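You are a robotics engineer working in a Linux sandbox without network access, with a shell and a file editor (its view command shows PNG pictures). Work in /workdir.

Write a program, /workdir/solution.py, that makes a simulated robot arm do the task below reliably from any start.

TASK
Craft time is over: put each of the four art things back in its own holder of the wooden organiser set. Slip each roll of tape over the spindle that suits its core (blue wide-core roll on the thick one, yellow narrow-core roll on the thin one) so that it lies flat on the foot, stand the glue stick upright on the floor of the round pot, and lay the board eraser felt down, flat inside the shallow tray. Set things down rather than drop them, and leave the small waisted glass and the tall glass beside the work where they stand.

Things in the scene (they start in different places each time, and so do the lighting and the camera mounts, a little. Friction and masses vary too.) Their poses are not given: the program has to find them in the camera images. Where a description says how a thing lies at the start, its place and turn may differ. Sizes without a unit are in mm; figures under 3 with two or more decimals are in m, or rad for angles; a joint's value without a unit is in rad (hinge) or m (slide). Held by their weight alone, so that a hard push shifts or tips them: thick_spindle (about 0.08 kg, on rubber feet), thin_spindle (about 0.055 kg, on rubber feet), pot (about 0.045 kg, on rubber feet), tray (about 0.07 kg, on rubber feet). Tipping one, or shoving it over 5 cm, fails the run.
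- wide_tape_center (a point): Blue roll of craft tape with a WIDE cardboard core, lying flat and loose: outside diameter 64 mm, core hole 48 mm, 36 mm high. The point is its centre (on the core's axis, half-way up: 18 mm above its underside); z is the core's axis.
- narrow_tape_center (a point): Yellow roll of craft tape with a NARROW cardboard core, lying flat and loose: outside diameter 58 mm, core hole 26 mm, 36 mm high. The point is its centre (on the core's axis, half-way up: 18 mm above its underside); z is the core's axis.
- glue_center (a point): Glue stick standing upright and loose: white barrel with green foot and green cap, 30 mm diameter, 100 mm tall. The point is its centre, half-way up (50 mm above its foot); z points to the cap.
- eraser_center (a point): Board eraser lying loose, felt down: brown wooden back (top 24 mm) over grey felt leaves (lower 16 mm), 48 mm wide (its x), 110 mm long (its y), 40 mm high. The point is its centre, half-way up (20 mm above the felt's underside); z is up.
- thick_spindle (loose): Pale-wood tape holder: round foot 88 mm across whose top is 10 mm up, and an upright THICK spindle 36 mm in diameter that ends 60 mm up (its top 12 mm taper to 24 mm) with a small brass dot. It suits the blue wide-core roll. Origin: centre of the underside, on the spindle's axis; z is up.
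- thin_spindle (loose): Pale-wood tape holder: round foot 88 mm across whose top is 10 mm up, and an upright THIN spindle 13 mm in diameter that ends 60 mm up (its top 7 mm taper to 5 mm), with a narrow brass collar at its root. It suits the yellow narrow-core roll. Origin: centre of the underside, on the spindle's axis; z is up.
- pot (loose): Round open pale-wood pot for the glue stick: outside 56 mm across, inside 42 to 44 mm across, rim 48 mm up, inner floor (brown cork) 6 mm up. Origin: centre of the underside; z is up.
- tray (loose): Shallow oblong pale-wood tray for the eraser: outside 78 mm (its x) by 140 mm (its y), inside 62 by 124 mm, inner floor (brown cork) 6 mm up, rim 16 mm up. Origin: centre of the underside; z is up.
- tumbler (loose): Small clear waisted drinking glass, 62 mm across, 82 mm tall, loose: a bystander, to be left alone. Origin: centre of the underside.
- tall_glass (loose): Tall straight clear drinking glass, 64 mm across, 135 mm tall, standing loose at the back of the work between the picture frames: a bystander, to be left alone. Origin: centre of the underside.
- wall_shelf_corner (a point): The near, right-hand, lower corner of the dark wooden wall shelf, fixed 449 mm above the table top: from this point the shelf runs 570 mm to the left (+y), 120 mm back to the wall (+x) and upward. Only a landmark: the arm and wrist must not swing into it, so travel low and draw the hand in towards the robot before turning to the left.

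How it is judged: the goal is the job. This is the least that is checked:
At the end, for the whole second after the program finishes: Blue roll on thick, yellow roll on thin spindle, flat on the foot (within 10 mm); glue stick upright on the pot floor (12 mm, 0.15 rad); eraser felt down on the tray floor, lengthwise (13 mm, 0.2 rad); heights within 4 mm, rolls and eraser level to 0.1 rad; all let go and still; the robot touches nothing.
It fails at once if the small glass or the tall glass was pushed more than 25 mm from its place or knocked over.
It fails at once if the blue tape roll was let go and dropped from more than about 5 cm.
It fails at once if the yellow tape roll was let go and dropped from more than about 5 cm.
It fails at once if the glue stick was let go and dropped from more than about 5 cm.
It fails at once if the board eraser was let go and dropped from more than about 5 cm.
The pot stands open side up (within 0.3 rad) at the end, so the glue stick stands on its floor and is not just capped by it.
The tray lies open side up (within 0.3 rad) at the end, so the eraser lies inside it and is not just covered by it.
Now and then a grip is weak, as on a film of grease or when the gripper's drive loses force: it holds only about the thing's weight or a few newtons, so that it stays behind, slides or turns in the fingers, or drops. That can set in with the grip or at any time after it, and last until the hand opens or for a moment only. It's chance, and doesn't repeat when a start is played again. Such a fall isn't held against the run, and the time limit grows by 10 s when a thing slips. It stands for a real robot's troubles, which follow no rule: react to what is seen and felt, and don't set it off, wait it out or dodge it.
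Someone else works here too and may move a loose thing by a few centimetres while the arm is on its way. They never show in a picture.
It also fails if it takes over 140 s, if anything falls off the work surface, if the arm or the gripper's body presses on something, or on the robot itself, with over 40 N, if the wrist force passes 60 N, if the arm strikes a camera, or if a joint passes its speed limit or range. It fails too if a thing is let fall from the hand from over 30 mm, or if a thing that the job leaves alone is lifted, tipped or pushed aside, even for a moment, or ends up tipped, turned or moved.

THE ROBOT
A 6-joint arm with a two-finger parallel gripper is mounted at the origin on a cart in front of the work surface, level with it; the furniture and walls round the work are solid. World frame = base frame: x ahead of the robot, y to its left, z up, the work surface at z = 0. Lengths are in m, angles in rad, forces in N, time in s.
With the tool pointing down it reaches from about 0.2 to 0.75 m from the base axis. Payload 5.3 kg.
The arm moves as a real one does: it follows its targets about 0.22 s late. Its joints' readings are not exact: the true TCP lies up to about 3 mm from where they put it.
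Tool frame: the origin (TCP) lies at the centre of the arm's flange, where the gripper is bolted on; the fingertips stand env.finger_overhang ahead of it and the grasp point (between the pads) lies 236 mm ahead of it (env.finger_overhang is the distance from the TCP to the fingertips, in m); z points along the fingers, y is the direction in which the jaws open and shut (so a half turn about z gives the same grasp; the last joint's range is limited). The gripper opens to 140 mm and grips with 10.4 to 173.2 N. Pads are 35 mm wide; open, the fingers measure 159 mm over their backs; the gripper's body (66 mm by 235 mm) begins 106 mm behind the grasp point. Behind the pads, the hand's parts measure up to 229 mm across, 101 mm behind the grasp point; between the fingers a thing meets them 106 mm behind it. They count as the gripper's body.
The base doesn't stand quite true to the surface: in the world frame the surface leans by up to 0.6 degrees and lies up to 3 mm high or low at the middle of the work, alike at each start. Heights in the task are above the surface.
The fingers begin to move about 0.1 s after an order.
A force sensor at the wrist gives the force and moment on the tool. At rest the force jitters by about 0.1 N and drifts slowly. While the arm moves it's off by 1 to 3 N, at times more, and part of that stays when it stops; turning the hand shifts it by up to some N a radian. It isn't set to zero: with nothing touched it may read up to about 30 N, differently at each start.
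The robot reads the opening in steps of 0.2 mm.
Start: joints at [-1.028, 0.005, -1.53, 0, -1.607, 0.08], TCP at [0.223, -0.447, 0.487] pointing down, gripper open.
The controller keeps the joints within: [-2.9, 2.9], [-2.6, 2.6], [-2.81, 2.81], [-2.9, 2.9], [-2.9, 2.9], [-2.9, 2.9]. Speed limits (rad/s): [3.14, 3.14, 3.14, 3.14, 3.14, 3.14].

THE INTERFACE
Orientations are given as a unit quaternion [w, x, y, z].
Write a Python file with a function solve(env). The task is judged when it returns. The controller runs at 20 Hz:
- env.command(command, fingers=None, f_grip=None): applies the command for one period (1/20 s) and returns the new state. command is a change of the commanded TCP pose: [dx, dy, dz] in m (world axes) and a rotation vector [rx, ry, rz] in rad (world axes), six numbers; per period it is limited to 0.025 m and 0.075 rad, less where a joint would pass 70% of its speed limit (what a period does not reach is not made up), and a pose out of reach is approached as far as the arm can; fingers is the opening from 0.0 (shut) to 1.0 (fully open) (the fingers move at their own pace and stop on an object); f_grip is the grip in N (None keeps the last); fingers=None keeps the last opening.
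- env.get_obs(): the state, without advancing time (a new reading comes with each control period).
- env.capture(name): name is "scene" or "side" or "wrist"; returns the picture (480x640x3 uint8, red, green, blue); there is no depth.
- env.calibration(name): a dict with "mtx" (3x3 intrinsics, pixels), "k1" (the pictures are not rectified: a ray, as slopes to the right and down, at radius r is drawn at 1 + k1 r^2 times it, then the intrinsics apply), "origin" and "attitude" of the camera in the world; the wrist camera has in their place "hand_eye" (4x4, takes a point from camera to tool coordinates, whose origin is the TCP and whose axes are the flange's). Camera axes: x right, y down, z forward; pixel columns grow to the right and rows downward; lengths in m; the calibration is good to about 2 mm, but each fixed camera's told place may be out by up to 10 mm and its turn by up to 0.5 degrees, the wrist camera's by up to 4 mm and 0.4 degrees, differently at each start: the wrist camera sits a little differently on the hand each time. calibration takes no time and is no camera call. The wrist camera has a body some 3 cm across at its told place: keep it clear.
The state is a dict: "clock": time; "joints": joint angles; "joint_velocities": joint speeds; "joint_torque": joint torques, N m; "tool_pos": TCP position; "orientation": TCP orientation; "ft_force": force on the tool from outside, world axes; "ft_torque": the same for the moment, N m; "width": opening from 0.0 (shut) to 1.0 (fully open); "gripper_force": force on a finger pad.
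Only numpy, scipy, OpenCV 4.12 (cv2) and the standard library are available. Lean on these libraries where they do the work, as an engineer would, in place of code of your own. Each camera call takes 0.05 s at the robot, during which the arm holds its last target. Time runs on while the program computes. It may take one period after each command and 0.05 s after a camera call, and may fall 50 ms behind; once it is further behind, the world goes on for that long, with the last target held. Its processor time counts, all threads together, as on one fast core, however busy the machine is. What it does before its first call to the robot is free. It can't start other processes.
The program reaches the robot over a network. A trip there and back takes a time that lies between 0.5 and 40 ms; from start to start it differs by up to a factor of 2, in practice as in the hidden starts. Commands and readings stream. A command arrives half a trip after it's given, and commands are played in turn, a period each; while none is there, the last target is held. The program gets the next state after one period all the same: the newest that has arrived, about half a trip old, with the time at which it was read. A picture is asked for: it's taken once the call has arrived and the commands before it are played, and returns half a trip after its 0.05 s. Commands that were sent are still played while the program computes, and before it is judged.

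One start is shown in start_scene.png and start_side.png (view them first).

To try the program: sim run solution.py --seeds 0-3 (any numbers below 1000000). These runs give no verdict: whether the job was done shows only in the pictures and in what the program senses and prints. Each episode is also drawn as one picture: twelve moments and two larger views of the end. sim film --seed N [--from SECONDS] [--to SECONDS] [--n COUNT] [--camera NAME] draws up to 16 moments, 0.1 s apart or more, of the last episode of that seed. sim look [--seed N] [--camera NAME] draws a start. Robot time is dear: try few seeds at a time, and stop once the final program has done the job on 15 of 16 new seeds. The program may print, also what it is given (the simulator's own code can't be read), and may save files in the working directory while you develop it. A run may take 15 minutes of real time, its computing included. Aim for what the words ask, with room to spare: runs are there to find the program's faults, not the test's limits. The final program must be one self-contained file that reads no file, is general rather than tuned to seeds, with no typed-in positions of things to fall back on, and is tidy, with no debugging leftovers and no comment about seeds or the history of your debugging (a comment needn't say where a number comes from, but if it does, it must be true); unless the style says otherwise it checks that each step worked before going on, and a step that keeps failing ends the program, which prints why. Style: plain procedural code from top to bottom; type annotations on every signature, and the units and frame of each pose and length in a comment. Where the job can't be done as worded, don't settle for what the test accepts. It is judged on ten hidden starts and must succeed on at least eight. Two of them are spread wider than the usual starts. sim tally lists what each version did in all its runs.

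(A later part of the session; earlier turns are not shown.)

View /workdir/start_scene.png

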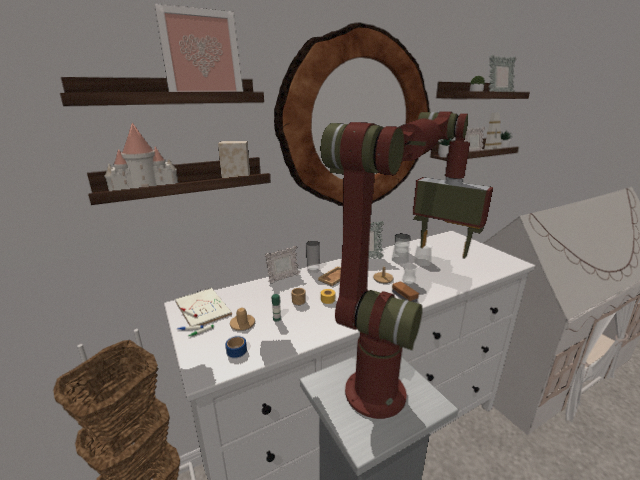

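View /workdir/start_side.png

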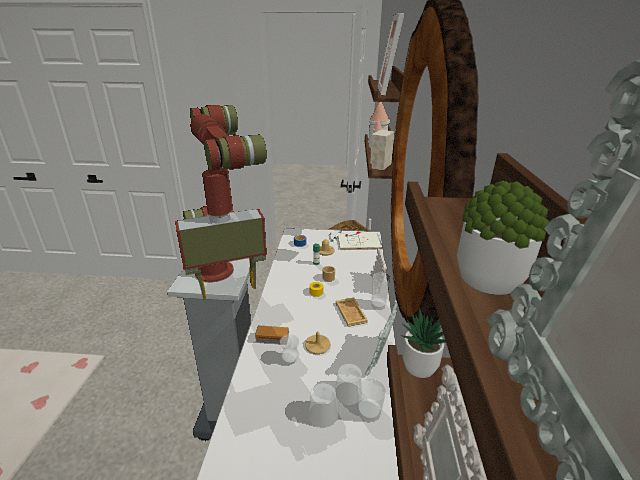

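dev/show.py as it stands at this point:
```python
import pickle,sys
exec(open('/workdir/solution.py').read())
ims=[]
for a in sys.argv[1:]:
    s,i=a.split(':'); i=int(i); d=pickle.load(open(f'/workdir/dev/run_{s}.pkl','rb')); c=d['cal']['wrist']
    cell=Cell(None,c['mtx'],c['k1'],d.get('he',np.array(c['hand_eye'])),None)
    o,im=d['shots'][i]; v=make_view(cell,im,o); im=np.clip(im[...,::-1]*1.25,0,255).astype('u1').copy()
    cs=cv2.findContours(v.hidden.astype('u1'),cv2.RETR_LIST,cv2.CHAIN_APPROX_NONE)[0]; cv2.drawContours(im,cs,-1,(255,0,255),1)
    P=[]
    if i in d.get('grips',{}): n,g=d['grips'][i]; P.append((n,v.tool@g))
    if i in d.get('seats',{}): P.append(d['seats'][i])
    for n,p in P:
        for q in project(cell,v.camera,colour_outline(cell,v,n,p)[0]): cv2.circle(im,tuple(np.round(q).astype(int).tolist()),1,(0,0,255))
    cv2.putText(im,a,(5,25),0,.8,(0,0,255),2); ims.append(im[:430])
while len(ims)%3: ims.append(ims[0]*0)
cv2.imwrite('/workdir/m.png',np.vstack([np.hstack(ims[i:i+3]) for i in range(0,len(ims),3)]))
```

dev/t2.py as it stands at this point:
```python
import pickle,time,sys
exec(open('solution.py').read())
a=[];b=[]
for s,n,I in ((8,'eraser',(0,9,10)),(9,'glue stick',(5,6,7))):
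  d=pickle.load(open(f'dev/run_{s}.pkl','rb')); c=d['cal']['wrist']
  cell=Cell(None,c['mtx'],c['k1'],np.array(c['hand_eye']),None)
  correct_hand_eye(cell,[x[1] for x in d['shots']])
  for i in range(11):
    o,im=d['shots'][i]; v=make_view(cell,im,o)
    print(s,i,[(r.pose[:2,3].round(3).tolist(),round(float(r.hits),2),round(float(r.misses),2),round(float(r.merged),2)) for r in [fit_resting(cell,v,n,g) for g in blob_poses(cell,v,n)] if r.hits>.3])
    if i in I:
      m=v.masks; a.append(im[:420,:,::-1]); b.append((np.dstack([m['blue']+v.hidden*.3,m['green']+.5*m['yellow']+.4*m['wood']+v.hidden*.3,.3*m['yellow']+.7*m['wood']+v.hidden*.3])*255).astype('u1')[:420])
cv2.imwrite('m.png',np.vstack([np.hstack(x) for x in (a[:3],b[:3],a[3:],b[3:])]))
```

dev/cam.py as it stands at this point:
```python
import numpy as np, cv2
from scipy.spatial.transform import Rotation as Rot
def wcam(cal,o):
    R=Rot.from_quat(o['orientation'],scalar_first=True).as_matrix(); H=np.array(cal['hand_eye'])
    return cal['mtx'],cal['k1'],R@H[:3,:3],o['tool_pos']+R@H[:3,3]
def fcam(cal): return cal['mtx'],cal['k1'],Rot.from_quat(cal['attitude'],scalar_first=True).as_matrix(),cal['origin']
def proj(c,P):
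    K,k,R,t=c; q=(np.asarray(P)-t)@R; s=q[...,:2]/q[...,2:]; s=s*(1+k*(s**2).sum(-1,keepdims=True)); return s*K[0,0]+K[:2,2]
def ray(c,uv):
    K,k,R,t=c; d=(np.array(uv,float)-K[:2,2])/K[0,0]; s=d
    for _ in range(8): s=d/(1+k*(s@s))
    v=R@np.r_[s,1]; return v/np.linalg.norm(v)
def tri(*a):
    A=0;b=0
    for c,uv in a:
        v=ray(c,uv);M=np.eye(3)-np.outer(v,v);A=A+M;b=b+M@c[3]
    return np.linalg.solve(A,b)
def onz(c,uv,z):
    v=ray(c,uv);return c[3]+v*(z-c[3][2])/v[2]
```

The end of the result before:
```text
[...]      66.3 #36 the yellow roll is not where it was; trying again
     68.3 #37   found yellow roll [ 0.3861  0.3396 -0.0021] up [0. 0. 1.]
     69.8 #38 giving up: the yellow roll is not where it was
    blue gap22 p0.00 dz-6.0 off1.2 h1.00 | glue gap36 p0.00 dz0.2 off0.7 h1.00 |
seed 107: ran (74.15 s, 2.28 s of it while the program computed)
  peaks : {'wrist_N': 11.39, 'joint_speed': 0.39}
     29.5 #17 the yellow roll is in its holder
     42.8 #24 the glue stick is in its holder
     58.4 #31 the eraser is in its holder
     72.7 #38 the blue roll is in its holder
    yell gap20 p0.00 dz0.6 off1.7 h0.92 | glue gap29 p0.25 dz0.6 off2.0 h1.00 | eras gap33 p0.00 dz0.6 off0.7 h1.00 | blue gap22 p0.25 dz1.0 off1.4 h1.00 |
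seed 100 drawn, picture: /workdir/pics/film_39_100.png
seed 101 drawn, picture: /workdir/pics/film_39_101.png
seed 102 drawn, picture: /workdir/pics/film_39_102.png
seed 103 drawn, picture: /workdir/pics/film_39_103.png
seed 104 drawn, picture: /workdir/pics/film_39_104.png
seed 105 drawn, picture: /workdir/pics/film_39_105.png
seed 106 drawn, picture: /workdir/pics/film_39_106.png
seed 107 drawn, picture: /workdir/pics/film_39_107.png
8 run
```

```bash
cd /workdir; sim film --seed 102 --from 51 --to 56 --n 6 --camera scene;  sim film --seed 102 --from 51 --to 56 --n 6 --camera side; python3 dev/show.py 106:25 106:26 106:27; cat > dev/t2.py <<'E'
import pickle,time,sys
exec(open('solution.py').read())
np.set_printoptions(precision=2,suppress=True,linewidth=170)
d=pickle.load(open(f'dev/run_106.pkl','rb')); c=d['cal']['wrist']
cell=Cell(None,c['mtx'],c['k1'],d['he'],None,d['plane']); n='yellow roll'; print(d['ev'][0]); b=[]
for i in (25,26,27):
    o,im=d['shots'][i]; v=make_view(cell,im,o); p=make_pose([.386,.34,-.002])
    print([(round(r.hits,2),round(r.misses,2),round(r.merged,2)) for r in [fit_layer(cell,v,L,n,p,sliding(n,p),REACHES) for L in v.layers['yellow']]])
    b.append((np.dstack([v.layers['wood'][0].mask,v.layers['yellow'][0].mask,v.layers['yellow'][2].mask])*255).astype('u1')[:430])
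    u=project(cell,v.camera,np.array([.386,.34,.034])).astype(int); print(im[u[1]-55:u[1]+45:5,u[0]].T)
cv2.imwrite('m.png',np.vstack([cv2.imread('m.png'),np.hstack(b)]))
E
python3 dev/t2.py; ls -t pics | head -3
```

View /workdir/m.png

View /workdir/pics/film_39_102.png

```text
picture: /workdir/pics/part_1_102.png
picture: /workdir/pics/part_2_102.png
 15.4 #10 survey [ 0.0009 -0.0044 -0.0038] [array([ 0.7163, -0.18  ]), array([ 0.435 , -0.5088])] {'blue roll': array([ 0.57 , -0.257]), 'yellow roll': array([0.386, 0.34 ]), 'glue stick': array([ 0.48 , -0.082]), 'eraser': array([ 0.411, -0.288]), 'thick spindle': array([ 0.541, -0.476]), 'thin spindle': array([0.451, 0.189]), 'pot': array([ 0.511, -0.327]), 'tray': array([ 0.581, -0.089])}
[(np.float64(0.35), np.float64(0.65), np.float64(0.0)), (np.float64(0.35), np.float64(0.65), np.float64(0.0)), (np.float64(0.35), np.float64(0.65), np.float64(0.0)), (np.float64(0.35), np.float64(0.65), np.float64(0.0))]
[[102  93  96 190 191 192 187 136 118 118 118 104  84  90  98 125 172 177 178 185]
 [ 90  77  79 147 147 147 144 110 114 113 114  97  72  79  86 106 138 142 143 158]
 [ 74  56  55  77  76  76  75  85 110 110 110  90  61  67  74  88  91  93  92 126]]
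[(np.float64(0.74), np.float64(0.26), np.float64(0.0)), (np.float64(0.74), np.float64(0.26), np.float64(0.0)), (np.float64(0.74), np.float64(0.26), np.float64(0.0)), (np.float64(0.74), np.float64(0.26), np.float64(0.0))]
[[138 138 138 138 136 195 203 202 139 125 125 125 125  95 134 201 203 201 203 203]
 [135 135 135 135 133 152 158 157 117 121 121 122 121  88 109 157 159 163 199 199]
 [134 134 134 133 131  84  86  85  98 118 119 119 119  80  86  89  93 110 196 196]]
[(np.float64(1.0), np.float64(0.0), np.float64(0.0)), (np.float64(1.0), np.float64(0.0), np.float64(0.0)), (np.float64(1.0), np.float64(0.0), np.float64(0.0)), (np.float64(1.0), np.float64(0.0), np.float64(0.0))]
[[217 154 148 149 148 172 222 222 159 108 135 136 137 137 146 216 223 222 218 221]
 [214 151 146 146 145 146 172 173 126  92 132 132 133 133 127 168 175 174 214 218]
 [212 150 144 144 144 108  89  90  88  78 128 130 130 130 110  92  96  97 210 216]]
part_2_102.png
part_1_102.png
film_39_107.png
```

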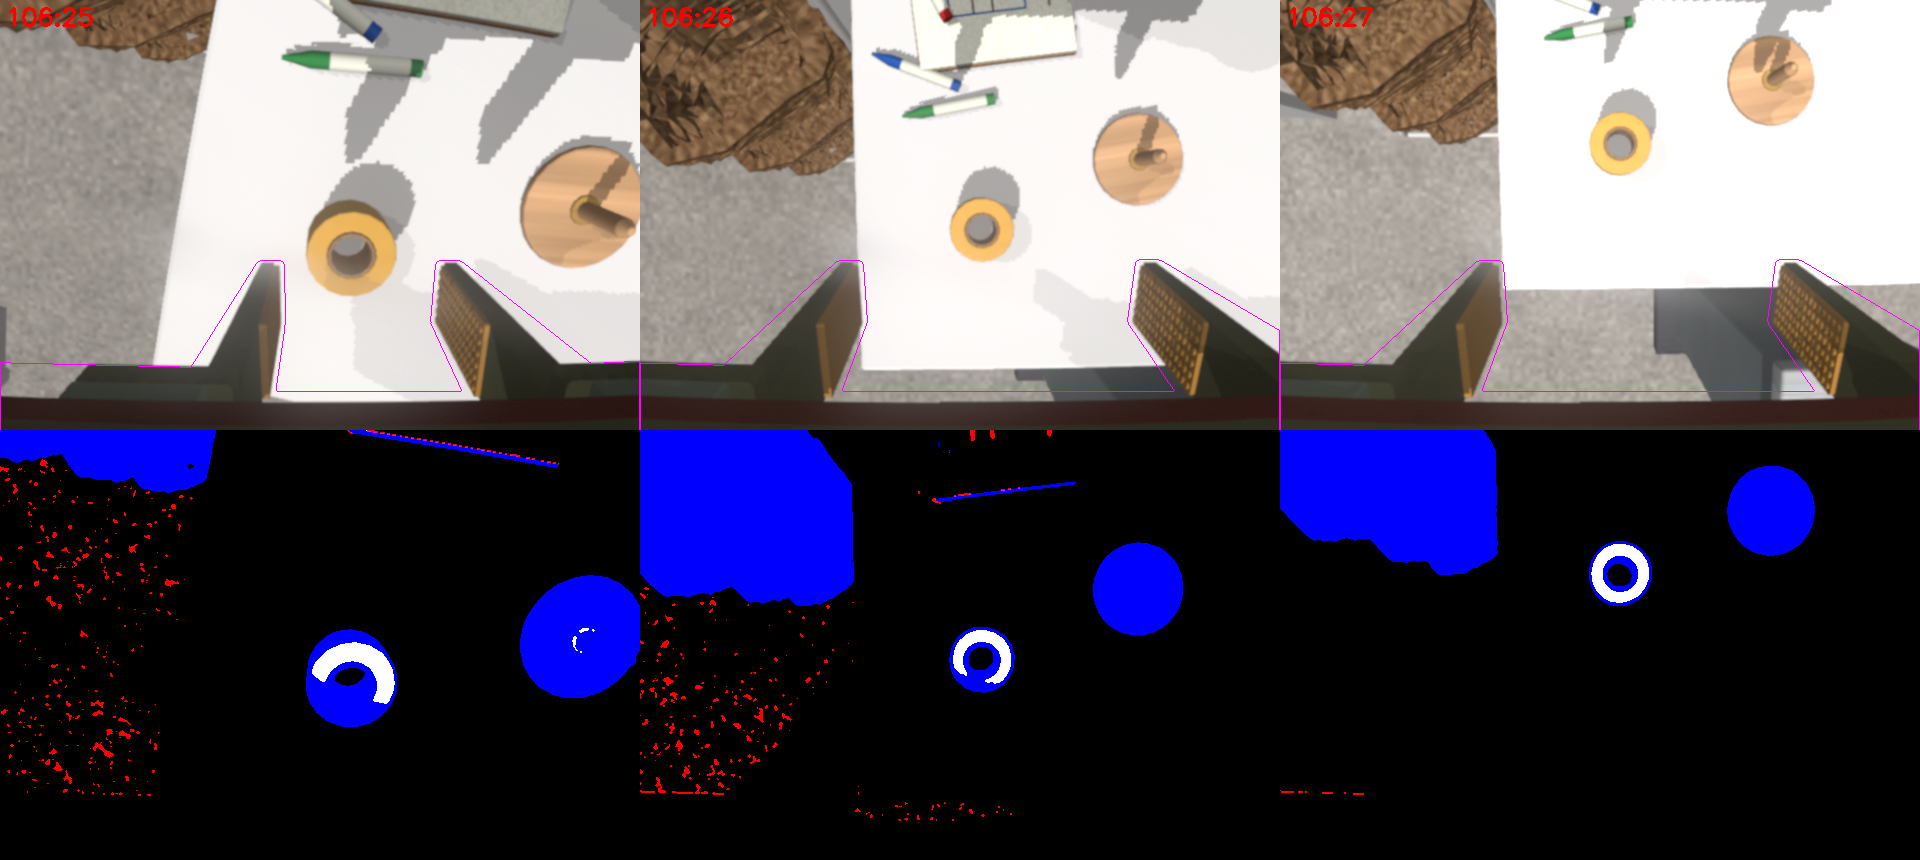

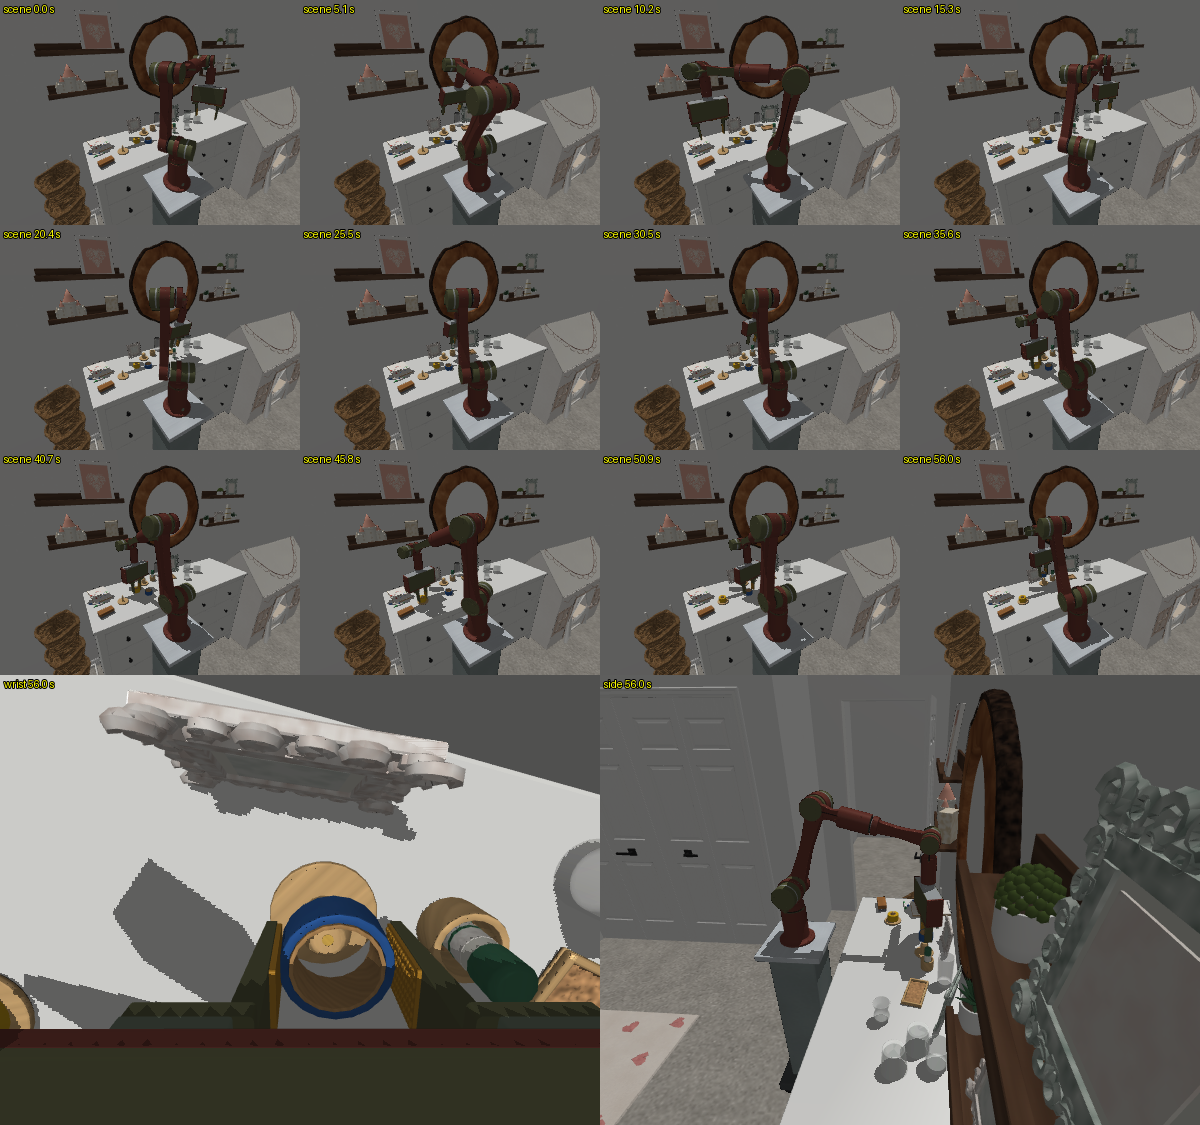

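```bash
cd /workdir; cat > dev/g4.py <<'E'
from cam import *
import pickle
d=pickle.load(open('dev/d_56027.pkl','rb'))
out=[]
for i in (5,7,4):
  o=d['shots'][i][0]; row=[]
  for k,n in ((2,'scene'),(3,'side')):
    c=fcam(d['cal'][n]); im=d['shots'][i][k][...,::-1]; p=o['tool_pos']; Z=Rot.from_quat(o['orientation'],scalar_first=True).apply([0,0,1])
    W=p-.18*Z; j=o['joints'][0]; left=np.array([-np.sin(j),np.cos(j),0]); fw=np.array([np.cos(j),np.sin(j),0])
    u=proj(c,W).astype(int); S=6; x0,y0=u[0]-60,max(u[1]-35,0)
    a=cv2.resize(np.clip(im[y0:y0+90,x0:x0+105]*1.8,0,255).astype('u1'),None,fx=S,fy=S,interpolation=cv2.INTER_CUBIC)
    for dirn,col in ((left,(0,255,255)),(fw,(255,255,0)),(np.array([0,0,1]),(255,0,255))):
      for t in np.arange(-.2,.21,.05):
        q=(proj(c,W+dirn*t)-[x0,y0]+.5)*S; cv2.circle(a,tuple(q.astype(int).tolist()),4 if abs(t)>.01 else 7,col,-1)
    row.append(a)
  out.append(np.vstack(row))
cv2.imwrite('m.png',np.hstack(out))
E
python3 dev/g4.py
```

View /workdir/m.png

View /workdir/pics/part_1_102.png

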